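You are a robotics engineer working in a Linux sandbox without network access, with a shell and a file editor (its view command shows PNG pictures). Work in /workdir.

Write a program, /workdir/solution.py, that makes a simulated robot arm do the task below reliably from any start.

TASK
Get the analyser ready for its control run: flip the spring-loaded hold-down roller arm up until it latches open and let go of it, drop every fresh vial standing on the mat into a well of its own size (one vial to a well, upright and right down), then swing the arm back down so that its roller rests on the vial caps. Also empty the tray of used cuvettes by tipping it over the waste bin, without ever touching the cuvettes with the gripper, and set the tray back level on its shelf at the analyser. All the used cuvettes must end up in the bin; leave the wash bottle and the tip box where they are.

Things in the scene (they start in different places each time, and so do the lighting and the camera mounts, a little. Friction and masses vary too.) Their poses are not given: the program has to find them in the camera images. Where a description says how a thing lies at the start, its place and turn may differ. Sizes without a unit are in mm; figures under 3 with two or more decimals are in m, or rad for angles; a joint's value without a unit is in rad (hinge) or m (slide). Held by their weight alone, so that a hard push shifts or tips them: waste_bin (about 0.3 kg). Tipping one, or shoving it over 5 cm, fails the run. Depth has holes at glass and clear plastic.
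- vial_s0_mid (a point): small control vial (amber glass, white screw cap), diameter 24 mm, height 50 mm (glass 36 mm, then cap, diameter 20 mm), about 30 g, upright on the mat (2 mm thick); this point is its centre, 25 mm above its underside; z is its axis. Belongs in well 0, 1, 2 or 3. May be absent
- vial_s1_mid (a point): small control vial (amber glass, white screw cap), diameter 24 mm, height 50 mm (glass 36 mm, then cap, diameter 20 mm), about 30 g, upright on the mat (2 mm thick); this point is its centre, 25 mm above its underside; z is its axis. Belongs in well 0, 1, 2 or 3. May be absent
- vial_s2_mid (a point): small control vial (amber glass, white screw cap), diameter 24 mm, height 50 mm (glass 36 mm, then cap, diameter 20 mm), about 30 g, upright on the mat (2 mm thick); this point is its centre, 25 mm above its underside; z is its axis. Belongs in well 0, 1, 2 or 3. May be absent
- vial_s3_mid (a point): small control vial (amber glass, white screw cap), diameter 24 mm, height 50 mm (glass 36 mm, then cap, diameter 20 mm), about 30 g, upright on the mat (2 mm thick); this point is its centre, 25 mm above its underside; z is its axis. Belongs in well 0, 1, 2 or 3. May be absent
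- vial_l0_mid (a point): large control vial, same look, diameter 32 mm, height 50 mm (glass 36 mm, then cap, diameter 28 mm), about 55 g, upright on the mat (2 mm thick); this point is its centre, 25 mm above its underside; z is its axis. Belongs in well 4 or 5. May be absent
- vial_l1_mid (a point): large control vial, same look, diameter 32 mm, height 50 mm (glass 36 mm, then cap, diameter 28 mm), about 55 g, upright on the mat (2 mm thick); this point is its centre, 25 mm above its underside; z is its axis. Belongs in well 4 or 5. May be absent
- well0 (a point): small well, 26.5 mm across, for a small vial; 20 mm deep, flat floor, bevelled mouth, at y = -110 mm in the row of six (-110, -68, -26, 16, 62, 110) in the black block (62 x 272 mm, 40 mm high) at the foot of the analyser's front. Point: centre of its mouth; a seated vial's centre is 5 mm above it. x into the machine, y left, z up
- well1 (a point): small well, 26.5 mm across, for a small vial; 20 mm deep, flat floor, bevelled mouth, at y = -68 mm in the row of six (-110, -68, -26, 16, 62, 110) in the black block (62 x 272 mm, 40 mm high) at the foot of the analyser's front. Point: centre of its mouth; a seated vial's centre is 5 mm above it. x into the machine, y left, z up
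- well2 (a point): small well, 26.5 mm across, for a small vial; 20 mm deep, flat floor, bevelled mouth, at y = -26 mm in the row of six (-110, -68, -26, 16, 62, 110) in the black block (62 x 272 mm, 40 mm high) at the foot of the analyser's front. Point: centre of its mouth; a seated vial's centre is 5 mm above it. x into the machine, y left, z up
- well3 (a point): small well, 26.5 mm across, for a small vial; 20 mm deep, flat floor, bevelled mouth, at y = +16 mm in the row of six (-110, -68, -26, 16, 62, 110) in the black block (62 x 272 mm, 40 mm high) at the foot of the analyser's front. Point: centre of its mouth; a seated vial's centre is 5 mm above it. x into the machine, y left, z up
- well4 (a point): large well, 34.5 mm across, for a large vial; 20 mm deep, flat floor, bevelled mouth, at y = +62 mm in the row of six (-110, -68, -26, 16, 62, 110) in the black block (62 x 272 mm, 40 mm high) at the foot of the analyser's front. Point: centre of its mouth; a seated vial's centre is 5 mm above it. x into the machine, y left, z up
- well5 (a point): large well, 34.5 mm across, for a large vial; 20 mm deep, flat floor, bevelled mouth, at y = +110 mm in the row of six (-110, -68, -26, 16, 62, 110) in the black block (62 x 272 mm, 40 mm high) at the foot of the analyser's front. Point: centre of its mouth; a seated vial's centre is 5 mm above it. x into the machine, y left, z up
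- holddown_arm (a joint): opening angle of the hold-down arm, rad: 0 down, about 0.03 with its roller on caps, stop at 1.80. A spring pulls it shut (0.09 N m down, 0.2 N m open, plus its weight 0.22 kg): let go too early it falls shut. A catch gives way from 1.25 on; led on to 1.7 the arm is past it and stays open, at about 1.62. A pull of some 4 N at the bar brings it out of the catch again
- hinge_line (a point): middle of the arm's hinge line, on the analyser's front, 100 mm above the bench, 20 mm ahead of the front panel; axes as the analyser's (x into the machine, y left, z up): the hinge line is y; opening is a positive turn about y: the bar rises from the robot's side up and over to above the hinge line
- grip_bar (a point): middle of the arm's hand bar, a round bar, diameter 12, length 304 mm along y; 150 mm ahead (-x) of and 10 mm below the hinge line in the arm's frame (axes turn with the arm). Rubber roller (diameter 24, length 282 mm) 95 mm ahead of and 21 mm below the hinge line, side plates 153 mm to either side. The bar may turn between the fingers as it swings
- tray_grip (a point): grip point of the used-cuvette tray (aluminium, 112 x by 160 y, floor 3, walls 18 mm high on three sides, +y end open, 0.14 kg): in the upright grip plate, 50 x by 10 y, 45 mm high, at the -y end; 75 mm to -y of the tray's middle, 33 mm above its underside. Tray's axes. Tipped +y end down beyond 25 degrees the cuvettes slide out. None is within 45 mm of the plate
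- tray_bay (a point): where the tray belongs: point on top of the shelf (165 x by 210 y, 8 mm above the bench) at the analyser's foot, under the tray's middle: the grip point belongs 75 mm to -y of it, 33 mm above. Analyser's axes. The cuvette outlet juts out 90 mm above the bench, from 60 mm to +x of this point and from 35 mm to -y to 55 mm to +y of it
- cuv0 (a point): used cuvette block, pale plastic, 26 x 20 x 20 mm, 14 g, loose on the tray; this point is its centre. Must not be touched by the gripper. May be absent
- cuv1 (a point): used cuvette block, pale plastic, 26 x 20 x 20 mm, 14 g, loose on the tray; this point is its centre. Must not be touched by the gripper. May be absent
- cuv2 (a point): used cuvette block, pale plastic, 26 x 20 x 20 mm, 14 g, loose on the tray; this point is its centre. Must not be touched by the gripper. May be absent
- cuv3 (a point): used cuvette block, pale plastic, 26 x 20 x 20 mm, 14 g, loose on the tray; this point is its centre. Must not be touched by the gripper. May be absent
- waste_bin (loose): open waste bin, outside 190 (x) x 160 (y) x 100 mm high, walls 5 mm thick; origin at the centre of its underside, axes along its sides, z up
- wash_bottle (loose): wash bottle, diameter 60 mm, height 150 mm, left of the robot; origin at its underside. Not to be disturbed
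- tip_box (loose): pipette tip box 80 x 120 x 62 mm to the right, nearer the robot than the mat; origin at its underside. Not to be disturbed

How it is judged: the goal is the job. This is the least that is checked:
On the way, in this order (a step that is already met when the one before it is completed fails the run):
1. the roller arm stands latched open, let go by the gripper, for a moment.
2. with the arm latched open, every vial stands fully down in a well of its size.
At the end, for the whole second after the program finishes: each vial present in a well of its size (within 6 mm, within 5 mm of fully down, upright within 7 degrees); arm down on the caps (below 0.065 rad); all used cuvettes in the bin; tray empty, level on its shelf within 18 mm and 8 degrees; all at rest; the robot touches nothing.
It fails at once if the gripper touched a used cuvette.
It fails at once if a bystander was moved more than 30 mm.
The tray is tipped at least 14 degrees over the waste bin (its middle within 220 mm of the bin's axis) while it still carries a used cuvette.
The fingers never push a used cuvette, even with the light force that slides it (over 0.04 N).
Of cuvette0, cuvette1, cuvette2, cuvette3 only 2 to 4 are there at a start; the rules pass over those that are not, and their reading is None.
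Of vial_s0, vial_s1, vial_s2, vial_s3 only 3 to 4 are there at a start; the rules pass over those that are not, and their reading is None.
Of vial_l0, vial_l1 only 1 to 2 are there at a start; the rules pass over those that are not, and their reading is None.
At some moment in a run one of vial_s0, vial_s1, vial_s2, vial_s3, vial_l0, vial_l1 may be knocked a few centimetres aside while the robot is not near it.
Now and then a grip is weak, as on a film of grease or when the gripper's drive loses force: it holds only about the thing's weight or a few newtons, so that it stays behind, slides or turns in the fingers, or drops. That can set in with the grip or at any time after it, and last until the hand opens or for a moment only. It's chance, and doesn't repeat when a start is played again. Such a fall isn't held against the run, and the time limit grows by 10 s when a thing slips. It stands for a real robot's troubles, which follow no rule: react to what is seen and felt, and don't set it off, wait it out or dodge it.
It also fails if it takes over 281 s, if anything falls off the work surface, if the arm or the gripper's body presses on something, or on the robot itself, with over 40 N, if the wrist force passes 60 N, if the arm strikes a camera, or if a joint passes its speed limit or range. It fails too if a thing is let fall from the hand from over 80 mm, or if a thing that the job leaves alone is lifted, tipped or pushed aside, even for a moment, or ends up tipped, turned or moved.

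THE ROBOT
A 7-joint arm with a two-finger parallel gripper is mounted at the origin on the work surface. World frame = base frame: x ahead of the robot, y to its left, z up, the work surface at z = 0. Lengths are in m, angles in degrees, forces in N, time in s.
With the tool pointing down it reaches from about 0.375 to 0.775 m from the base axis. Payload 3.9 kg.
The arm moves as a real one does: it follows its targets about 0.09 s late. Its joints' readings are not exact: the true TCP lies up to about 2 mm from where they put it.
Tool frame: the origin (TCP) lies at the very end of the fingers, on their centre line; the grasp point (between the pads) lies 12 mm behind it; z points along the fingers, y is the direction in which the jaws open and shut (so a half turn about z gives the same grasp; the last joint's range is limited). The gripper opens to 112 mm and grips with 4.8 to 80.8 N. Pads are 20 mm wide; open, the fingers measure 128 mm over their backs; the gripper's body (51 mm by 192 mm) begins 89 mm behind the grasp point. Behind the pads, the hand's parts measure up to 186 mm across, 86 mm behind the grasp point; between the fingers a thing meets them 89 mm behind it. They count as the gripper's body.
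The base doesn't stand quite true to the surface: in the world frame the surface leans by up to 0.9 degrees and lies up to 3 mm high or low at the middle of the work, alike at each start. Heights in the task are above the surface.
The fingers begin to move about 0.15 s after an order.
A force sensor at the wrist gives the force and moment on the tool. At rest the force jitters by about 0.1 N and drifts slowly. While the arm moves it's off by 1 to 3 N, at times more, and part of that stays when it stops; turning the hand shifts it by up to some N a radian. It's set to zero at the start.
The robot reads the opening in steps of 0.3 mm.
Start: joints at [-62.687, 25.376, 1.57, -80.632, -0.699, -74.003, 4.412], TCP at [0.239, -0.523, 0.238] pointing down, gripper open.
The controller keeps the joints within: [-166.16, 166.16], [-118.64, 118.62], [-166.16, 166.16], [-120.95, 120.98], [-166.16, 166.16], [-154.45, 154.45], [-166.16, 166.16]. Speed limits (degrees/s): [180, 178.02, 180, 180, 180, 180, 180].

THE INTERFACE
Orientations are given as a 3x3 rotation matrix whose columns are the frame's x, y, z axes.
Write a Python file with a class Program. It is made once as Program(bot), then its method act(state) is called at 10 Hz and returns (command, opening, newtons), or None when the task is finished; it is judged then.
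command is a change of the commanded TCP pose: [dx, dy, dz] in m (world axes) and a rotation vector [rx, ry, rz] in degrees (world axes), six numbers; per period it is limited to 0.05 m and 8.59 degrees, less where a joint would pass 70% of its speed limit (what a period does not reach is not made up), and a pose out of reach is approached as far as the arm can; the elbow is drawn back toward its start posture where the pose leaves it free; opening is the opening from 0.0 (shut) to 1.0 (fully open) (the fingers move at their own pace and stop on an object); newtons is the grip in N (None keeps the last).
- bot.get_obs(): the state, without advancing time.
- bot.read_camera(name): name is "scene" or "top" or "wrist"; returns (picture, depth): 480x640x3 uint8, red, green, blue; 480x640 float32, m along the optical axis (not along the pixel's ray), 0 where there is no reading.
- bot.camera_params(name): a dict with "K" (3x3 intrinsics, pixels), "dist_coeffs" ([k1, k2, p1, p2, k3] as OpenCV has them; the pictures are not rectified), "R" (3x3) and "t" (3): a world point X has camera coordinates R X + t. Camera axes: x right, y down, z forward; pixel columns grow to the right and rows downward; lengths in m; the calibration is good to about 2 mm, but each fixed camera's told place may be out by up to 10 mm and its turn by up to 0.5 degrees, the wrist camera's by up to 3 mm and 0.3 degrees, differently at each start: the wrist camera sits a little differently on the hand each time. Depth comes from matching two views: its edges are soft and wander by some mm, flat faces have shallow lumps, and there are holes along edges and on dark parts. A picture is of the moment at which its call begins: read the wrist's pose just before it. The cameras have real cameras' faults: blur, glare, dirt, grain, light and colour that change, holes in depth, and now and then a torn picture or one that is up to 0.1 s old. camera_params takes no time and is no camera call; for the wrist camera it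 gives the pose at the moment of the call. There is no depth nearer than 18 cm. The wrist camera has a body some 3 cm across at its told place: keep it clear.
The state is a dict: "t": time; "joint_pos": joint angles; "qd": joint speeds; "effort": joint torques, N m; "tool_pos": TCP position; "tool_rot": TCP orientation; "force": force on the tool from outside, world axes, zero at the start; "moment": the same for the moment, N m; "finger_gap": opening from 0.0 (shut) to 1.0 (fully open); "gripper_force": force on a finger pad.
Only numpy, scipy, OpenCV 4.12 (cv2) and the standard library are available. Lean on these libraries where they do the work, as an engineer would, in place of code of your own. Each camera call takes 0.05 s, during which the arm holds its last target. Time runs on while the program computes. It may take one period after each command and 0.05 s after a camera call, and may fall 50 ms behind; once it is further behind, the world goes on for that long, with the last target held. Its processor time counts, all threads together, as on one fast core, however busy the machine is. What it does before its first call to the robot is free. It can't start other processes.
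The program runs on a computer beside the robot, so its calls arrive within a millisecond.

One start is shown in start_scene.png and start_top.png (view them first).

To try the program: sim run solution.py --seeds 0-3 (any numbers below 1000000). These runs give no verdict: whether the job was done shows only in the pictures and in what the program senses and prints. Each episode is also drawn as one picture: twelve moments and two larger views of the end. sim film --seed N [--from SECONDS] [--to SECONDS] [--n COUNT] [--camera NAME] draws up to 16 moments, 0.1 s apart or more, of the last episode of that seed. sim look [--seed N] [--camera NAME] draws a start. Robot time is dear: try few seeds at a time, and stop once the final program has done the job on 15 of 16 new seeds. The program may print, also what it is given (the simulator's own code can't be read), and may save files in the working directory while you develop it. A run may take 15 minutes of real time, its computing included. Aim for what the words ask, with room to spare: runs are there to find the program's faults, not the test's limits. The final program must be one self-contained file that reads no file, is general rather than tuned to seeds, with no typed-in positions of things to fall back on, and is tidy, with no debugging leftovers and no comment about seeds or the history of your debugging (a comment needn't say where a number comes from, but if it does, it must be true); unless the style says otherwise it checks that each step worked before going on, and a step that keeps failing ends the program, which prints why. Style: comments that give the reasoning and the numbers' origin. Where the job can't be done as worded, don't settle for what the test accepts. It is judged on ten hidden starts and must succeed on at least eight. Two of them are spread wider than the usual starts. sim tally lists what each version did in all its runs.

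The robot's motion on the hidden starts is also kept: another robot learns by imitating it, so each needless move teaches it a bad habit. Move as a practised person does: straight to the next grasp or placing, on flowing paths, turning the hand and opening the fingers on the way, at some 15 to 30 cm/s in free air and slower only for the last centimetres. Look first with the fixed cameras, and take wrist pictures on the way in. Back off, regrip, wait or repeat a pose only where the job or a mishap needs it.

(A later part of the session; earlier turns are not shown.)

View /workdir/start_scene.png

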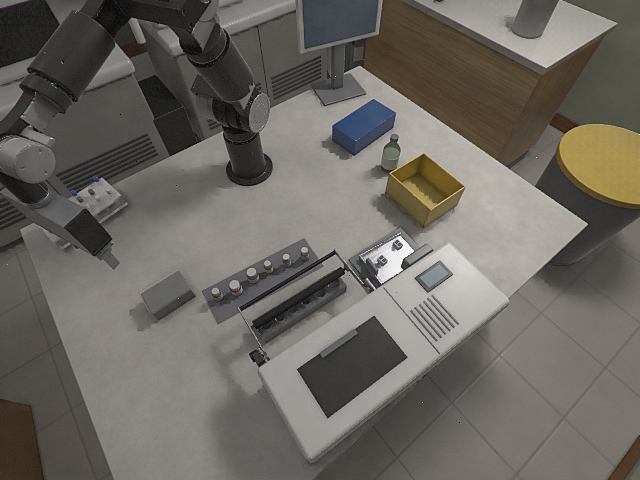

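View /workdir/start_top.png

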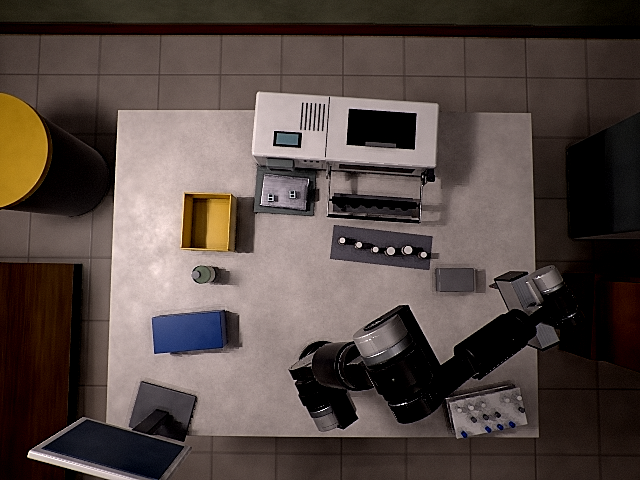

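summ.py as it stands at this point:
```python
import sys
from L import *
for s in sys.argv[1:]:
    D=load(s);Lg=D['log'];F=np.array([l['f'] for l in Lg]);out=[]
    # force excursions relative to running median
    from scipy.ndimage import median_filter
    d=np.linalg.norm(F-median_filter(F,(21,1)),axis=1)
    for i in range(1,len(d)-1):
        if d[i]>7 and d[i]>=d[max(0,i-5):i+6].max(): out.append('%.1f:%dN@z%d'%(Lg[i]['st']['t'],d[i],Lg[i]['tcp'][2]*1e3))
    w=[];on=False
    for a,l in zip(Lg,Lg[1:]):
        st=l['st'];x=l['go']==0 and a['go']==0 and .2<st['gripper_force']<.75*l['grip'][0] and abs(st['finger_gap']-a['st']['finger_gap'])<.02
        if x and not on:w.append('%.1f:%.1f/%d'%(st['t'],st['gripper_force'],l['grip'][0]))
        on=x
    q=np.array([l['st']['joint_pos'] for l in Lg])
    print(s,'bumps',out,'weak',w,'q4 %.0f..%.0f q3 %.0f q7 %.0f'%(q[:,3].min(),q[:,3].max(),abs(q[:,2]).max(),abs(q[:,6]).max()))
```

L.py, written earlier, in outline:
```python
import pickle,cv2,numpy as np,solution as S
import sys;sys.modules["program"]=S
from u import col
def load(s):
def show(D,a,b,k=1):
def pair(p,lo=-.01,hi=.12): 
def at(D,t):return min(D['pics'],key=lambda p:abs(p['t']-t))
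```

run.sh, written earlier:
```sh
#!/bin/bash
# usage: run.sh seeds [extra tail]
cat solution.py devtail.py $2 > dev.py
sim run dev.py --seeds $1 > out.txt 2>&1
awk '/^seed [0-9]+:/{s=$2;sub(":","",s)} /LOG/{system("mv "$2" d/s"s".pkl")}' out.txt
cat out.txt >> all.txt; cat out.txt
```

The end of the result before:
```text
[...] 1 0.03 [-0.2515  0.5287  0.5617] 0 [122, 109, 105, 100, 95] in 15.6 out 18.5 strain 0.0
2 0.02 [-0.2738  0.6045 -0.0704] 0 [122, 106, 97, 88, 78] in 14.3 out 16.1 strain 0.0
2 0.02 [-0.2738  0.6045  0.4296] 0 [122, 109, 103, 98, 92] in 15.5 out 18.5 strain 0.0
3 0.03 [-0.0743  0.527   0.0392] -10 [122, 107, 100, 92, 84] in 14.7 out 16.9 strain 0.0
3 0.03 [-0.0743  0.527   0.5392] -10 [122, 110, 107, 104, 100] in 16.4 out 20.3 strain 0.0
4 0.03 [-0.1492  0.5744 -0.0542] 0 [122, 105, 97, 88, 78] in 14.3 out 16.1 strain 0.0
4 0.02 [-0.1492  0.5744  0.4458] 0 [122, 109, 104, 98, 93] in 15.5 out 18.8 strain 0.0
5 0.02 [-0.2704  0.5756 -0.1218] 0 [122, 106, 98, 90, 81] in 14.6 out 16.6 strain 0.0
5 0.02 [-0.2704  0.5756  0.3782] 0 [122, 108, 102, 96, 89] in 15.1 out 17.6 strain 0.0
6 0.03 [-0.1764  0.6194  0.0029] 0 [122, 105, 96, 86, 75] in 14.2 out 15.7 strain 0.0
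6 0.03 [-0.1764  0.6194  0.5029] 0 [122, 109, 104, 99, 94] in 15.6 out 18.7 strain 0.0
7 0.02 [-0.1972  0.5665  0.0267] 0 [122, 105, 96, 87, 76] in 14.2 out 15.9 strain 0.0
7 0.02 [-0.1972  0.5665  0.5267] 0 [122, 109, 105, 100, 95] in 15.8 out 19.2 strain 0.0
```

```bash
cd /workdir && ./run.sh 20-23; python3 ins.py 20 21 22 23; python3 summ.py 20 21 22 23; sim tally | tail -2
```

```text
seed 20: ran (68.56 s, 0.16 s of it while the program computed)
  peaks (forces smoothed over 0.04 s; joint_speed as a share of its limit): {'wrist_N': 9.87, 'joint_speed': 0.47}
  printed:
    LOG d/r98387659.pkl
      0.0 s  found the analyser, the bin and 6 vials
      9.3 s  the arm is latched open
     14.3 s  vial in well 1
     20.1 s  vial in well 0
     26.3 s  vial in well 2
     33.2 s  vial in well 4
     41.1 s  vial in well 5
     49.0 s  vial in well 3
     55.6 s  the arm is down
     67.2 s  the tray is empty and back on its shelf
     67.2 s  done
seed 21: ran (67.05 s, 0.15 s of it while the program computed)
  peaks (forces smoothed over 0.04 s; joint_speed as a share of its limit): {'wrist_N': 30.47, 'joint_speed': 0.7}
  printed:
    LOG d/r98385242.pkl
      0.0 s  found the analyser, the bin and 6 vials
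      8.9 s  the arm is latched open
     14.2 s  vial in well 2
     20.8 s  vial in well 4
     27.2 s  vial in well 3
     33.2 s  vial in well 0
     39.6 s  vial in well 5
     46.9 s  vial in well 1
     53.5 s  the arm is down
     65.7 s  the tray is empty and back on its shelf
     65.7 s  done
seed 22: ran (68.38 s, 0.17 s of it while the program computed)
  peaks (forces smoothed over 0.04 s; joint_speed as a share of its limit): {'wrist_N': 35.96, 'joint_speed': 0.54}
  printed:
    LOG d/r98384020.pkl
      0.0 s  found the analyser, the bin and 6 vials
      9.0 s  the arm is latched open
     14.2 s  vial in well 3
     20.5 s  vial in well 4
     27.4 s  vial in well 2
     33.1 s  vial in well 1
     40.1 s  vial in well 5
     47.5 s  vial in well 0
     54.3 s  the arm is down
     67.0 s  the tray is empty and back on its shelf
     67.0 s  done
seed 23: ran (66.25 s, 0.15 s of it while the program computed)
  peaks (forces smoothed over 0.04 s; joint_speed as a share of its limit): {'wrist_N': 43.9, 'joint_speed': 0.47}
  printed:
    LOG d/r98384048.pkl
      0.0 s  found the analyser, the bin and 6 vials
      9.1 s  the arm is latched open
     14.4 s  vial in well 4
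     20.8 s  vial in well 2
     26.8 s  vial in well 1
     32.6 s  vial in well 0
     39.2 s  vial in well 5
     46.6 s  vial in well 3
     53.1 s  the arm is down
     64.9 s  the tray is empty and back on its shelf
     64.9 s  done
seed 20 drawn, picture: /workdir/pics/film_41_20.png
seed 21 drawn, picture: /workdir/pics/film_41_21.png
seed 22 drawn, picture: /workdir/pics/film_41_22.png
seed 23 drawn, picture: /workdir/pics/film_41_23.png
4 run
seed 20
 t 13.4 w1 yaw  20 ah  0.7 gz 27.0 trk x [1.1 1.  0.6 0.2] vial@mouth x  0.6 y -1.2 clean end z47 x0.1 y-1.1
 t 19.0 w0 yaw  -0 ah  0.3 gz 27.0 trk x [1.5 1.2 0.7 0.4] vial@mouth x  0.8 y -0.9 clean end z46 x0.2 y-1.2
 t 25.2 w2 yaw  -0 ah  0.2 gz 27.0 trk x [1.  1.  0.6 0.3] vial@mouth x  0.7 y -1.1 clean end z46 x0.2 y-1.2
 t 32.1 w4 yaw  -0 ah -0.2 gz 26.9 trk x [0.7 0.8 0.5 0.3] vial@mouth x  0.7 y -0.7 clean end z46 x0.2 y-1.3
 t 40.0 w5 yaw  -0 ah -0.5 gz 26.6 trk x [1.  1.  0.6 0.4] vial@mouth x  0.8 y -2.3 clean end z46 x0.2 y-1.3
 t 47.9 w3 yaw  -0 ah -0.3 gz 26.5 trk x [0.7 0.7 0.4 0.2] vial@mouth x  0.6 y -2.0 clean end z46 x0.1 y-1.3
seed 21
 t 13.2 w2 yaw  25 ah  0.8 gz 27.0 trk x [1.3 1.1 0.6 0.3] vial@mouth x  0.7 y -1.2 contact z48 F[-5.  3. 27.] end z48 x0.8 y-1.4
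 t 19.9 w4 yaw  65 ah  0.5 gz 27.1 trk x [1.2 0.9 0.6 0.3] vial@mouth x  0.7 y -1.3 clean end z47 x0.1 y-1.2
 t 26.4 w3 yaw  60 ah -0.5 gz 27.0 trk x [1.3 1.  0.6 0.3] vial@mouth x  0.7 y -1.3 clean end z47 x0.2 y-1.2
 t 32.3 w0 yaw   5 ah  0.2 gz 27.0 trk x [1.4 1.  0.6 0.2] vial@mouth x  0.6 y -1.3 clean end z47 x0.2 y-1.1
 t 38.5 w5 yaw  -0 ah  0.2 gz 27.0 trk x [0.9 0.9 0.5 0.4] vial@mouth x  0.8 y -1.2 clean end z46 x0.1 y-1.3
 t 46.0 w1 yaw -85 ah -0.7 gz 27.1 trk x [1.5 0.8 0.4 0.2] vial@mouth x  0.6 y -1.7 clean end z47 x0.2 y-1.1
seed 22
 t 13.3 w3 yaw  30 ah  0.8 gz 27.0 trk x [1.3 1.1 0.6 0.2] vial@mouth x  0.6 y -1.2 clean end z47 x0.1 y-1.1
 t 19.6 w4 yaw  50 ah  0.5 gz 27.1 trk x [1.3 1.  0.6 0.2] vial@mouth x  0.6 y -1.3 clean end z47 x0.1 y-1.2
 t 26.5 w2 yaw  70 ah  0.4 gz 27.1 trk x [1.8 1.3 0.7 0.3] vial@mouth x  0.7 y -1.1 clean end z47 x0.2 y-1.1
 t 32.2 w1 yaw  -0 ah  0.2 gz 27.0 trk x [1.5 1.1 0.6 0.2] vial@mouth x  0.6 y -1.2 contact z48 F[-5.  5. 29.] end z48 x0.6 y-1.4
 t 39.2 w5 yaw  70 ah  0.6 gz 27.0 trk x [1.3 1.  0.6 0.2] vial@mouth x  0.6 y -1.2 clean end z47 x0.1 y-1.2
 t 46.4 w0 yaw -70 ah -0.6 gz 27.1 trk x [0.8 1.  1.  1.6] vial@mouth x  1.3 y -0.5 contact z65 F[-3.  0.  7.] end z47 x-1.2 y-2.4
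seed 23
 t 13.6 w4 yaw  45 ah  0.9 gz 27.0 trk x [1.2 1.  0.6 0.3] vial@mouth x  0.7 y -1.2 clean end z47 x0.1 y-1.2
 t 19.9 w2 yaw  45 ah  0.1 gz 27.0 trk x [1.4 1.  0.6 0.2] vial@mouth x  0.6 y -1.3 clean end z47 x0.1 y-1.1
 t 25.9 w1 yaw  20 ah  0.2 gz 27.0 trk x [1.4 1.  0.6 0.3] vial@mouth x  0.7 y -1.3 contact z49 F[-7.  5. 35.] end z49 x1.0 y-1.5
 t 31.6 w0 yaw  -0 ah  0.2 gz 27.0 trk x [1.7 1.3 0.8 0.3] vial@mouth x  0.7 y -1.0 clean end z47 x0.2 y-1.1
 t 38.1 w5 yaw  -0 ah  0.2 gz 27.0 trk x [0.9 0.9 0.6 0.4] vial@mouth x  0.8 y -0.5 clean end z46 x0.2 y-1.3
 t 45.5 w3 yaw  -0 ah -0.4 gz 26.9 trk x [1.1 1.  0.6 0.3] vial@mouth x  0.7 y -1.2 clean end z46 x0.2 y-1.2
20 bumps ['5.2:9N@z152', '6.4:7N@z244', '37.3:9N@z26', '45.4:8N@z26', '53.0:8N@z234', '55.3:8N@z85'] weak [] q4 -119..-56 q3 11 q7 87
21 bumps ['4.8:8N@z152', '6.0:7N@z245', '14.2:30N@z47', '51.0:9N@z235', '53.0:25N@z88'] weak ['13.8:5.8/25', '36.5:5.1/25', '57.5:31.0/70'] q4 -121..-52 q3 34 q7 98
22 bumps ['6.1:7N@z245', '33.2:35N@z48', '46.7:7N@z65', '51.8:9N@z235', '54.0:25N@z88', '63.5:22N@z174'] weak ['17.7:11.2/25', '30.6:5.8/25'] q4 -119..-51 q3 29 q7 99
23 bumps ['5.0:8N@z152', '6.2:7N@z245', '26.9:42N@z48', '51.0:9N@z234'] weak ['25.1:2.7/25'] q4 -119..-51 q3 12 q7 85
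version 14, dev.py: 4 runs, on seeds 20-23; peak wrist force 44 N, highest fall 71 mm, largest shift of a thing to be left alone 276 mm
The program as it stands hasn't run.
```

```bash
cd /workdir && python3 -c "
from L import *
D=load(22);show(D,59,66,1)"; sim film --seed 22 --from 61.5 --to 64.5 --n 16 --camera scene
```

View /workdir/pics/film_41_22.png

```text
59.02 [-111.   236.7  126.2] [ 2.   0.5 36. ] [ 2.  0. 10.] F [ 1.6 -1.2 -0.1] gap 9.6 gf 70.0 [   8   21    2 -107   -2  -41    8]
59.12 [-110.9  236.7  146.1] [ 1.1  1.5 34.9] [ 2.  0. 10.] F [ 1.2 -0.3 -1.8] gap 9.6 gf 70.0 [   8   20    2 -106   -2  -44    8]
59.23 [-111.   236.9  165.8] [-5.9  8.7 25.1] [ 1.  0. 10.] F [ 1.9 -0.9 -0.9] gap 9.6 gf 70.0 [   8   18    2 -104   -2  -47    7]
59.33 [-112.7  239.1  182.6] [-17.5  20.1   8.9] [-1.  0. 10.] F [ 2.9 -2.1 -0.2] gap 9.6 gf 70.0 [   8   17    2 -103   -2  -49    8]
59.42 [-118.5  248.9  192.4] [-27.3  26.7  -1.2] [-3.  0. 10.] F [ 3.4 -0.8 -0.4] gap 9.6 gf 70.0 [  10   16    1 -104   -2  -50   11]
59.52 [-132.7  263.2  193.6] [-28.8  28.7  -2.8] [-6.  0. 10.] F [ 1.8 -0.7 -1. ] gap 9.6 gf 70.0 [  13   14    1 -105   -2  -50   15]
59.62 [-150.1  279.5  192.7] [-27.2  28.7  -2.2] [-8.  0. 10.] F [ 2.4 -0.6 -1.7] gap 9.6 gf 70.0 [  16   13    0 -107   -3  -50   21]
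59.73 [-165.9  296.2  192.4] [-27.1  28.4  -2.3] [-10.   0.  10.] F [ 1.6 -0.9 -0.7] gap 9.6 gf 70.0 [  19   12    0 -109   -4  -50   27]
59.83 [-181.7  312.6  192. ] [-27.1  28.4  -2.3] [-13.   0.  10.] F [ 2.5 -0.5 -0.5] gap 9.6 gf 70.0 [  23   11   -1 -111   -6  -49   33]
59.92 [-196.9  329.1  191.8] [-27.6  28.2  -2.4] [-15.   0.  10.] F [ 1.7 -0.1 -1. ] gap 9.6 gf 70.0 [  26   10   -1 -112   -7  -49   39]
60.02 [-211.2  345.2  191.7] [-29.   28.4  -2.7] [-17.   0.  10.] F [ 1.3 -0.8 -1. ] gap 9.6 gf 70.0 [  29    9   -1 -113   -8  -50   45]
60.12 [-226.6  359.8  191.4] [-29.3  30.2  -2.8] [-19.   0.  10.] F [ 1.1 -0.4 -1.9] gap 9.6 gf 70.0 [  32    8   -1 -114   -9  -50   51]
60.23 [-242.2  375.8  191. ] [-29.4  30.5  -2.7] [-22.  -0.  10.] F [ 1.3 -0.9 -1.3] gap 9.6 gf 70.0 [  35    7    0 -115  -10  -50   58]
60.33 [-258.   392.4  190.7] [-29.3  30.2  -2.7] [-24.   0.  10.] F [ 1.4 -1.6 -0.9] gap 9.6 gf 70.0 [  39    7    0 -116  -10  -51   64]
60.42 [-273.8  408.9  190.3] [-29.3  30.1  -2.7] [-26.   0.  10.] F [ 0.8 -2.4 -1.3] gap 9.6 gf 70.0 [  42    7    1 -116  -11  -52   70]
60.52 [-289.5  425.3  189.9] [-28.7  29.5  -3.7] [-28.  -0.  10.] F [ 1.6 -0.4 -1. ] gap 9.6 gf 70.0 [  44    7    1 -117  -12  -53   76]
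60.62 [-305.2  441.6  189.7] [-22.1  23.6 -12.1] [-30.  -2.  10.] F [ 0.7 -0.5 -1.6] gap 9.6 gf 70.0 [  47    7    2 -117  -12  -54   82]
60.73 [-320.2  454.9  187.8] [ -8.6  13.6 -23.4] [-30.  -5.  10.] F [-0.6 -0.5  0.1] gap 9.6 gf 70.0 [  50    7    3 -117  -12  -55   87]
60.83 [-328.3  463.8  179.5] [  0.1   5.9 -24.8] [-30.  -8.  10.] F [-0.4  0.1 -0.8] gap 9.6 gf 70.0 [  51    9    3 -116  -13  -56   90]
60.92 [-329.7  466.8  167.1] [  2.7   5.  -15.7] [-30. -11.  10.] F [ 0.8 -0.5 -1.3] gap 9.6 gf 70.0 [  52   12    4 -114  -13  -58   91]
61.02 [-329.1  467.   158.3] [ 3.6  7.3 -1. ] [-30. -15.  10.] F [-0.1 -1.9 -2.2] gap 9.6 gf 70.0 [  52   15    4 -112  -13  -60   91]
61.12 [-327.7  469.   156.7] [3.8 8.  7.4] [-30. -18.  10.] F [ 0.2 -0.7 -1.3] gap 9.6 gf 70.0 [  52   18    4 -109  -14  -64   91]
61.23 [-326.   472.   162.2] [4.  8.3 8.4] [-30. -22.  10.] F [ 1.2 -0.9 -2.2] gap 9.6 gf 70.0 [  52   20    4 -105  -14  -69   91]
61.33 [-324.2  475.3  169.5] [4.4 8.7 7.5] [-30. -25.  10.] F [ 1.  -1.4 -1.3] gap 9.6 gf 70.0 [  53   22    5 -102  -14  -74   90]
61.42 [-322.2  478.7  176.4] [4.6 9.4 6.6] [-30. -28.  10.] F [ 0.2 -1.9 -0.8] gap 9.6 gf 70.0 [ 53  24   5 -98 -14 -79  90]
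61.52 [-320.   482.5  182.7] [ 5.  10.   5.8] [-30. -32.  10.] F [ 1.  -2.  -0.2] gap 9.6 gf 70.0 [ 53  27   5 -94 -14 -83  89]
61.62 [-317.6  486.7  188.8] [4.6 9.1 4. ] [-30. -34.  10.] F [ 1.  -0.7 -0.2] gap 9.6 gf 70.0 [ 53  30   6 -90 -14 -88  89]
61.73 [-315.   491.3  193.7] [2.7 5.7 0.5] [-30. -35.  10.] F [ 0.9 -0.2 -0.2] gap 9.6 gf 70.0 [ 53  32   6 -87 -14 -92  88]
61.83 [-313.4  494.6  196. ] [ 1.   2.4 -1.9] [-30. -35.  10.] F [ 1.4 -0.5 -0.2] gap 9.6 gf 70.0 [ 53  34   6 -84 -15 -95  88]
61.92 [-313.2  496.3  196.6] [ 0.8  0.7 -2.4] [-30. -35.  10.] F [ 0.9 -0.9  0.2] gap 9.6 gf 70.0 [ 53  35   6 -83 -15 -96  88]
62.02 [-313.8  497.7  196.3] [ 1.5 -0.7 -2.2] [-30. -35.  10.] F [ 0.8 -0.7 -0.1] gap 9.6 gf 70.0 [ 54  35   6 -83 -15 -96  88]
62.12 [-313.2  497.5  196.3] [ 0.8 -0.5 -2.1] [-30. -35.  10.] F [ 0.8 -1.2  0.1] gap 9.6 gf 70.0 [ 54  35   6 -83 -15 -96  88]
62.23 [-312.3  496.7  196. ] [-0.1  0.3 -1.8] [-30. -35.  10.] F [ 0.4 -0.8  0.1] gap 9.6 gf 70.0 [ 54  35   5 -83 -15 -96  87]
62.33 [-311.6  496.2  195.7] [-1.3 -0.3 -1.6] [-30. -34.  10.] F [ 0.6 -0.8  0.3] gap 9.6 gf 70.0 [ 54  35   5 -83 -15 -96  87]
62.42 [-311.7  495.9  195.6] [-3.1 -3.2 -1.6] [-30. -31.  10.] F [ 0.3 -0.9  1.1] gap 9.6 gf 70.0 [ 54  35   5 -83 -15 -96  87]
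62.52 [-312.4  495.6  191.5] [-5.5 -8.2  2.1] [-30. -27.  10.] F [ 0.4 -0.7 -1. ] gap 9.6 gf 70.0 [ 55  35   4 -84 -14 -94  87]
62.62 [-314.6  491.8  190. ] [ -6.9 -11.3   3.1] [-30. -21.  10.] F [ 0.7 -0.3 -1. ] gap 9.6 gf 70.0 [ 55  32   3 -87 -14 -91  87]
62.73 [-317.6  486.1  190.2] [ -1.  -15.4   1.8] [-29. -18.  10.] F [ 1.5 -0.7 -0.2] gap 9.6 gf 70.0 [ 55  28   2 -92 -13 -85  87]
62.83 [-319.7  478.   191.7] [ 12.4 -21.1  -2.2] [-28. -16.  10.] F [ 0.3 -1.6 -0.7] gap 9.6 gf 70.0 [ 56  24   1 -97 -13 -79  87]
62.92 [-316.9  468.8  192. ] [ 25.5 -30.   -5.6] [-25. -15.  10.] F [ 0.3 -1.1  0.7] gap 9.6 gf 70.0 [  56   21   -1 -100  -13  -75   86]
63.02 [-306.8  457.   188.8] [ 32.3 -37.3  -5.7] [-23. -13.  10.] F [-0.1 -0.1 -0. ] gap 9.6 gf 70.0 [  55   19   -1 -102  -13  -72   83]
63.12 [-290.6  439.2  184.6] [ 33.  -38.6  -5. ] [-21. -12.  10.] F [ 0.4 -0.9 -0.4] gap 9.6 gf 70.0 [  53   18   -3 -104  -14  -68   78]
63.23 [-273.4  419.9  180.9] [ 32.7 -38.3  -4.7] [-18. -11.  10.] F [ 2.  -0.8  0.2] gap 9.6 gf 70.0 [  51   18   -4 -106  -14  -65   73]
63.33 [-256.1  401.1  177.6] [ 32.3 -38.6  -4.7] [-16.  -9.  10.] F [1.1 0.8 5.5] gap 9.6 gf 70.1 [  48   17   -5 -107  -15  -62   68]
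63.42 [-236.4  383.9  176.1] [ 29.6 -40.5  -6.5] [-14.  -8.  10.] F [-0.8  2.9 19.2] gap 9.9 gf 70.9 [  45   16   -6 -108  -15  -58   63]
63.52 [-216.5  364.4  174.9] [ 26.6 -40.   -8.7] [-11.  -7.  10.] F [ 2.4 -0.4 22.3] gap 9.9 gf 71.2 [  42   16   -6 -109  -14  -55   57]
63.62 [-200.5  344.   171.3] [ 27.5 -38.8  -8.5] [-9. -5. 10.] F [ 1.5 -0.7 -1.4] gap 9.6 gf 70.0 [  38   16   -7 -110  -13  -52   50]
63.73 [-186.6  324.2  167.7] [ 30.5 -38.   -8.3] [-7. -4. 10.] F [ 1.1 -0.3 -0. ] gap 9.6 gf 70.0 [  34   16   -7 -110  -11  -50   43]
63.83 [-172.3  302.8  163.3] [ 33.1 -35.7  -7.3] [-4. -2. 10.] F [ 0.3  0.2 -1.1] gap 9.6 gf 70.0 [  30   16   -7 -110   -9  -48   35]
63.92 [-155.7  281.3  160. ] [ 32.  -31.7  -7.1] [-2. -1. 10.] F [ 1.9 -0.4 -1.3] gap 9.6 gf 70.0 [  25   17   -7 -109   -7  -46   27]
64.03 [-139.1  262.8  156.7] [ 25.9 -25.  -11.6] [-1. -0. 10.] F [ 0.6 -1.9 -1. ] gap 9.6 gf 70.0 [  20   18   -6 -107   -4  -45   20]
64.12 [-124.3  246.2  152.5] [ 15.2 -13.2 -24.2] [-0. -0. 10.] F [ 3.  -1.9  0.5] gap 9.6 gf 70.0 [  16   19   -5 -106   -2  -45   13]
64.22 [-114.3  235.   143.1] [  5.5  -2.  -39.3] [-0.  0. 10.] F [ 2.5 -2.5  0.3] gap 9.6 gf 70.0 [  13   21   -4 -105    0  -44    9]
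64.33 [-106.8  231.4  127.2] [  3.8   1.6 -48.2] [-0.  0. 10.] F [ 3.8 -1.6  0.1] gap 9.6 gf 70.0 [  12   22   -4 -106    0  -41    7]
64.42 [-105.3  231.8  103.2] [ 13.    1.2 -39.8] [-0.  0. 10.] F [ 0.2 -1.3 -0.3] gap 9.6 gf 70.0 [  12   24   -4 -107    1  -38    7]
64.53 [-100.7  232.4   79.4] [ 18.8   0.6 -26.5] [-0.  0. 10.] F [ 1.7 -0.6 -2.5] gap 9.6 gf 70.0 [  12   27   -3 -107    1  -35    7]
64.62 [-94.1 232.2  62. ] [ 20.1   0.8 -17. ] [-0.  0. 10.] F [ 1.  -0.2 -2. ] gap 9.6 gf 70.0 [  11   29   -3 -106    1  -34    7]
64.72 [-83.4 232.4  51.9] [  9.4   0.6 -13.9] [-0.  0. 10.] F [ 2.2 -1.7 -0.3] gap 9.6 gf 70.0 [  11   31   -3 -105    1  -33    6]
64.83 [-75.5 232.9  44.3] [  1.5   0.1 -13.2] [-0.  0. 10.] F [ 2.6 -0.7 -1. ] gap 9.6 gf 70.0 [  11   32   -3 -104    1  -33    6]
64.92 [-73.2 233.   38.1] [ -0.8   0.  -11.9] [-0.  0. 10.] F [ 2.  -0.6 -0.9] gap 9.6 gf 70.0 [  11   33   -3 -104    1  -32    6]
65.03 [-71.1 233.1  32.9] [ -2.9  -0.1 -10.1] [-0.  0. 10.] F [ 1.5 -0.8 -1.1] gap 9.6 gf 70.0 [  11   34   -2 -104    1  -31    6]
65.12 [-72.2 232.8  27.4] [-1.8  0.2 -6.9] [-0.  0. 10.] F [ 1.5 -0.5 -1.3] gap 9.6 gf 70.0 [  11   34   -2 -105    1  -30    6]
65.22 [-73.  232.8  23.6] [-1.   0.2 -3.1] [-0.  0. 10.] F [ 2.1 -0.6 -0.9] gap 9.6 gf 70.0 [  11   35   -2 -105    1  -30    6]
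65.33 [-73.5 232.8  21.4] [-0.5  0.2 -0.9] [-0.  0. 10.] F [ 2.  -0.9 -1.1] gap 9.6 gf 70.0 [  11   35   -2 -105    1  -30    6]
65.42 [-73.5 233.   21.2] [-0.5 -0.  -0.7] [-0.  0. 10.] F [ 2.3 -0.7  0.7] gap 12.2 gf 0.0 [  11   35   -2 -105    1  -30    6]
65.53 [-73.5 233.2  21.2] [-0.5 -0.2 -0.7] [-0.  0. 10.] F [ 2.5 -1.   0.4] gap 23.1 gf 0.0 [  11   35   -2 -105    1  -30    6]
65.62 [-73.6 233.4  21.1] [-0.9 -0.4  2.4] [-0.  0. 10.] F [ 2.1 -0.9  0.3] gap 27.4 gf 0.0 [  11   35   -2 -105    2  -30    6]
65.72 [-73.6 233.5  21.1] [-2.4 -0.5 11.5] [-0.  0. 10.] F [ 2.2 -0.6  0.1] gap 27.8 gf 0.0 [  11   35   -2 -105    2  -30    6]
65.83 [-75.3 231.8  22.2] [-3.3  1.1 25.6] [-0.  0. 10.] F [ 2.7 -1.  -1.4] gap 28.1 gf 0.0 [  11   35   -3 -105    2  -30    6]
65.92 [-78.9 230.7  31.6] [-3.3  2.2 37.5] [-0.  0. 10.] F [ 1.9 -0.8 -0. ] gap 28.1 gf 0.0 [  11   34   -3 -105    2  -31    6]
picture: /workdir/pics/part_3_22.png
```

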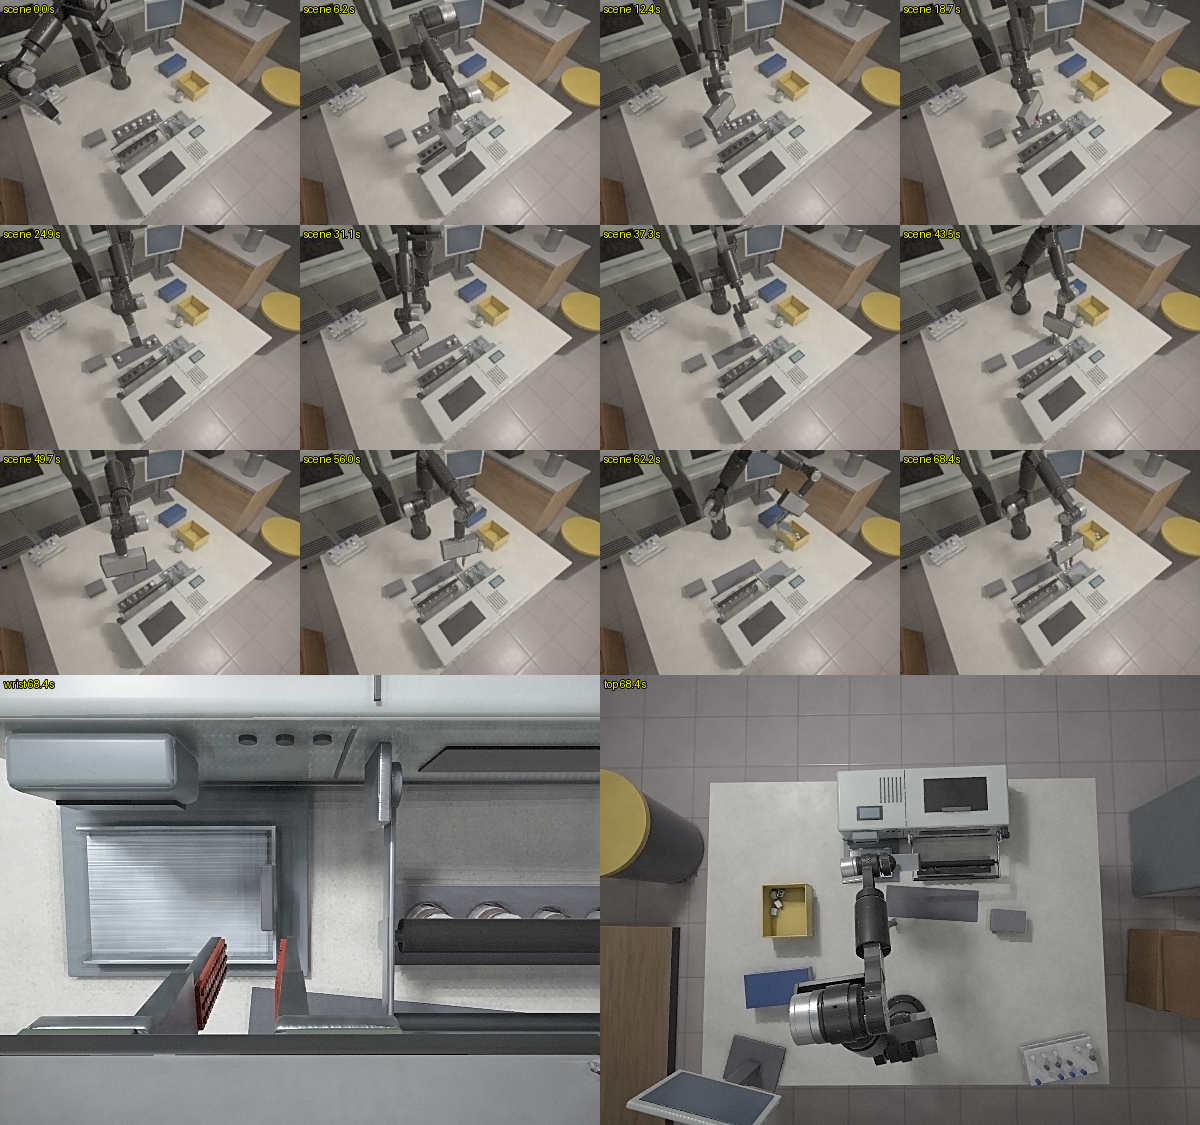

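```bash
cd /workdir && cat > exp6.py <<'E'
_Q=Program
class Program(_Q):
    def run(s):
        s.pos, s.rot = s.state["tool_pos"], s.state["tool_rot"]
        s.survey()
        _pk.dump(dict(frame=(s.frame.rot,s.frame.origin),bin=s.bin,clutter=s.clutter,loose=[tuple(v) for v in s.loose],count=s.vial_count),open(s._f.name+'.sv','wb'))
        yield from s.hold(1)
E
cat solution.py devtail.py exp6.py > dev.py; sim run dev.py --seeds 22,30-52 > out.txt 2>&1; mkdir -p sv; awk '/^seed [0-9]+:/{s=$2;sub(":","",s)} /LOG/{system("mv "$2".sv sv/"s".pkl; rm "$2)}' out.txt; grep -c found out.txt; grep -i "stopped\|error" out.txt
cat > t3.py <<'E'
import pickle,glob,numpy as np,solution as S,cv2
np.set_printoptions(suppress=True,precision=3,linewidth=200)
ims=[]
for f in sorted(glob.glob('sv/*.pkl')):
    d=pickle.load(open(f,'rb'));c=d['clutter'];t=c[c[:,2]>.118]
    print(f,len(d['loose']),d['count'],'bin',d['bin'],'tall',len(t),np.median(t,0) if len(t) else None,np.percentile(t[:,2],[90,100]) if len(t) else None)
    im=np.full((260,400,3),255,np.uint8);px=lambda p:(int(250-p[1]*300),int(60-p[0]*300))
    for p in S.ANALYSER_POINTS:cv2.circle(im,px(p),1,(180,180,180),-1)
    for p in c[np.argsort(c[:,2])]:cv2.circle(im,px(p),1,(0,0,255) if p[2]>.118 else (0,160,0),-1)
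    for v in d['loose']:cv2.circle(im,px(v[0]),4,(255,0,0),1)
    cv2.putText(im,f[3:-4],(5,20),0,.6,0,2);ims.append(im)
cv2.imwrite('pics/a.png',np.vstack([np.hstack(ims[i:i+4]) for i in range(0,24,4)]))
E
python3 t3.py;  python3 -c "
from L import *
D=load(21);show(D,40,46,2)"
```

View /workdir/pics/a.png

```text
24
sv/22.pkl 6 6 bin [-0.245  0.614  0.012] tall 175 [-0.44   1.592  0.152] [0.168 0.168]
sv/30.pkl 6 6 bin [-0.131  0.721 -0.115] tall 253 [-0.408  1.672  0.144] [0.16  0.168]
sv/31.pkl 5 5 bin [-0.124  0.633  0.111] tall 23 [-0.256  0.64   0.152] [0.16  0.168]
sv/32.pkl 4 3 bin [-0.132  0.559 -0.013] tall 217 [-0.392  1.6    0.144] [0.168 0.168]
sv/33.pkl 6 6 bin [-0.158  0.546  0.123] tall 15 [-0.36   0.584  0.152] [0.16 0.16]
sv/34.pkl 6 6 bin [-0.226  0.597  0.013] tall 70 [-0.464  1.584  0.144] [0.16  0.168]
sv/35.pkl 5 5 bin [-0.145  0.715 -0.199] tall 231 [-0.384  1.6    0.144] [0.168 0.168]
sv/36.pkl 5 5 bin [-0.148  0.574 -0.107] tall 109 [-0.456  1.656  0.136] [0.16  0.168]
sv/37.pkl 5 4 bin [-0.16   0.631 -0.147] tall 229 [-0.424  1.592  0.136] [0.168 0.168]
sv/38.pkl 5 5 bin [-0.289  0.427  0.057] tall 149 [-0.44   1.488  0.144] [0.168 0.168]
sv/39.pkl 4 4 bin [-0.277  0.601 -0.001] tall 89 [-0.424  2.272  0.128] [0.152 0.16 ]
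sv/40.pkl 4 4 bin [-0.241  0.62   0.044] tall 14 [-0.372  0.628  0.152] [0.152 0.16 ]
sv/41.pkl 4 4 bin [-0.085  0.575 -0.147] tall 194 [-0.424  1.576  0.144] [0.168 0.168]
sv/42.pkl 5 5 bin [-0.239  0.532  0.045] tall 160 [-0.44   1.592  0.144] [0.168 0.168]
sv/43.pkl 4 3 bin [-0.143  0.621 -0.076] tall 305 [-0.392  1.632  0.136] [0.16  0.168]
sv/44.pkl 6 6 bin [-0.147  0.597  0.01 ] tall 280 [-0.388  1.624  0.144] [0.161 0.168]
sv/45.pkl 5 5 bin [-0.125  0.601  0.028] tall 231 [-0.416  1.584  0.144] [0.168 0.168]
sv/46.pkl 5 5 bin [-0.219  0.615  0.043] tall 124 [-0.456  1.608  0.144] [0.166 0.168]
sv/47.pkl 5 5 bin [-0.232  0.643  0.114] tall 77 [0.584 0.352 0.136] [0.155 0.168]
sv/48.pkl 5 5 bin [-0.107  0.609  0.097] tall 193 [-0.424  1.648  0.144] [0.168 0.168]
sv/49.pkl 5 5 bin [-0.098  0.533 -0.093] tall 178 [-0.432  1.64   0.144] [0.168 0.168]
sv/50.pkl 6 6 bin [-0.272  0.522 -0.091] tall 234 [-0.384  1.584  0.144] [0.168 0.168]
sv/51.pkl 5 1 bin [-0.254  0.654 -0.065] tall 14 [-0.4    0.504  0.152] [0.152 0.152]
sv/52.pkl 4 4 bin [-0.286  0.627  0.006] tall 13 [-0.44   0.528  0.144] [0.152 0.152]
40.05 [-95.  108.5  46.5] [-2.3  0.6 14.4] [-0.  0. 10.] F [-0.5  0.5  0.2] gap 40.0 gf 0.0 [   2   32   -4 -104    4  -33   -1]
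40.25 [-101.3  109.5   60.7] [-3.5 -0.4 42. ] [-0.  0. 10.] F [-1.4  0.3 -0.7] gap 40.0 gf 0.0 [   2   31   -4 -104    4  -35   -1]
40.45 [-109.2  109.6  105.1] [-13.    3.   42.8] [-6.  0. 10.] F [ 0.4  0.1 -0. ] gap 40.0 gf 0.0 [   2   26   -5 -104    4  -40    0]
40.65 [-123.8  112.8  149.4] [-20.8   7.4   8.6] [-21.   0.  10.] F [0.2 0.2 2.1] gap 40.0 gf 0.0 [   6   22   -8 -103    2  -45   10]
40.85 [-145.   121.3  159.4] [-21.5   6.8   1.3] [-35.   0.  10.] F [-0.1 -0.1 -0.2] gap 40.0 gf 0.0 [  13   20  -13 -105    1  -46   28]
41.05 [-167.4  129.6  161.2] [-21.1   6.3   2.2] [-50.   0.  10.] F [0.2 0.9 0.3] gap 40.0 gf 0.0 [  20   20  -17 -106   -1  -47   46]
41.25 [-189.4  137.8  163.7] [-21.    6.    2.3] [-65.   0.  10.] F [0.6 0.2 0.2] gap 40.0 gf 0.0 [  25   20  -20 -107   -2  -49   63]
41.45 [-211.1  145.4  166.8] [-20.3   6.    1.7] [-79.  -0.  10.] F [0.3 0.2 0.1] gap 40.0 gf 0.0 [  30   20  -24 -107   -2  -52   79]
41.65 [-230.2  151.7  169.5] [-10.5   0.4 -15. ] [-85.   0.  10.] F [0.9 0.  0.4] gap 40.0 gf 0.0 [  34   20  -26 -107   -1  -55   93]
41.85 [-239.3  152.4  156.3] [ -1.   -3.9 -22. ] [-85.   0.  10.] F [ 0.4 -0.7 -0. ] gap 40.0 gf 0.0 [  34   21  -26 -108   -1  -54   98]
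42.15 [-240.   147.9  133. ] [  0.   -2.7 -19.2] [-85.   0.  10.] F [ 0.  -0.2  0.4] gap 40.0 gf 0.0 [  33   23  -26 -110    0  -50   98]
42.40 [-238.8  144.6  111. ] [ -0.5  -5.2 -33.6] [-85.   0.  10.] F [-0.2  0.1  0.8] gap 37.4 gf 0.0 [  32   24  -25 -112    1  -47   97]
42.60 [-239.1  138.6   74.9] [  0.2  -3.9 -24.1] [-85.   0.  10.] F [-0.  -0.8 -0.7] gap 34.1 gf 0.0 [  30   28  -24 -114    2  -41   96]
42.80 [-238.9  133.8   48.5] [  0.3  -2.6 -18.3] [-85.   0.  10.] F [ 1.  -0.8  0.4] gap 34.1 gf 0.0 [  29   31  -23 -115    3  -37   95]
43.00 [-239.   130.5   29.8] [ 0.5  0.1 -2.8] [-85.   0.  10.] F [ 0.6 -1.1 -0.6] gap 34.1 gf 0.0 [  27   33  -22 -116    4  -35   94]
43.20 [-238.7  129.9   27.1] [ 0.2  0.7 -0.1] [-85.   0.  10.] F [ 0.1 -0.9 -0. ] gap 31.4 gf 0.0 [  27   33  -22 -116    4  -34   94]
43.40 [-238.7  129.9   27.1] [ 0.2  0.7 11. ] [-85.   0.  10.] F [ 0.1 -0.8  0.2] gap 23.1 gf 25.0 [  27   33  -22 -116    4  -34   94]
43.60 [-242.4  130.    36.5] [ 3.9  0.6 17.4] [-85.   0.  10.] F [ 0.4 -0.8 -0.6] gap 23.1 gf 25.0 [  28   32  -22 -116    4  -36   94]
43.80 [-239.2  130.1   55.7] [ 0.7  0.6 14. ] [-85.   0.  10.] F [-0.  -0.5 -0.2] gap 23.1 gf 25.0 [  28   30  -23 -115    3  -38   95]
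44.00 [-238.9  130.4   73. ] [ 2.5 -2.6 25.2] [-84.   0.  10.] F [ 0.9 -0.6  0. ] gap 23.1 gf 25.0 [  29   28  -24 -114    2  -41   95]
44.20 [-234.7  127.1  100.8] [ 13.4 -20.3   7.2] [-75.   0.  10.] F [-0.7  0.6  0.8] gap 23.1 gf 25.0 [  29   25  -24 -112    1  -44   93]
44.40 [-220.9  104.3  110.5] [ 20.3 -26.   -2.5] [-63.   0.  10.] F [-0.8 -0.3 -1.1] gap 23.1 gf 25.0 [  25   24  -23 -112   -1  -44   82]
44.60 [-200.8   75.7  109.7] [ 20.8 -25.9  -1.7] [-51.   0.  10.] F [ 0.7 -0.5  0.1] gap 23.1 gf 25.0 [  17   24  -19 -111   -2  -42   66]
44.80 [-180.2   47.2  109.6] [ 20.9 -26.   -1.6] [-38.   0.  10.] F [ 0.2 -0.5 -0.3] gap 23.1 gf 25.0 [   9   23  -15 -110   -2  -40   50]
45.00 [-158.6   17.7  112.4] [ 20.  -25.   -4.4] [-26.   0.  10.] F [-1.1 -0.3 -0.3] gap 23.1 gf 25.0 [   0   23  -10 -109   -2  -39   33]
45.20 [-135.   -11.   115.3] [ 17.1 -24.8  -7.3] [-14.   0.  10.] F [-0.6 -0.9  0.2] gap 23.1 gf 25.0 [  -9   24   -4 -106   -1  -39   17]
45.40 [-114.5  -39.8  115.5] [ 15.3 -21.8  -8.9] [-3.  0. 10.] F [ 0.8 -0.5 -0.1] gap 23.1 gf 25.0 [ -17   26    1 -102    0  -41    0]
45.60 [-96.6 -65.  112.4] [  2.6  -3.9 -26.1] [-0.  0. 10.] F [-1.1 -1.2  0.5] gap 23.1 gf 25.0 [-23  28   5 -99   0 -43 -13]
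45.80 [-91.1 -71.   92.6] [ -2.9   2.1 -17.1] [-0.  0. 10.] F [1.  0.2 0.7] gap 23.1 gf 25.0 [-25  30   6 -98   0 -41 -16]
46.00 [-92.4 -69.2  77.4] [-1.5  0.3 -8.9] [-0.  0. 10.] F [-0.3  1.1 -0.5] gap 23.1 gf 25.0 [-25  31   6 -99   1 -40 -17]
```

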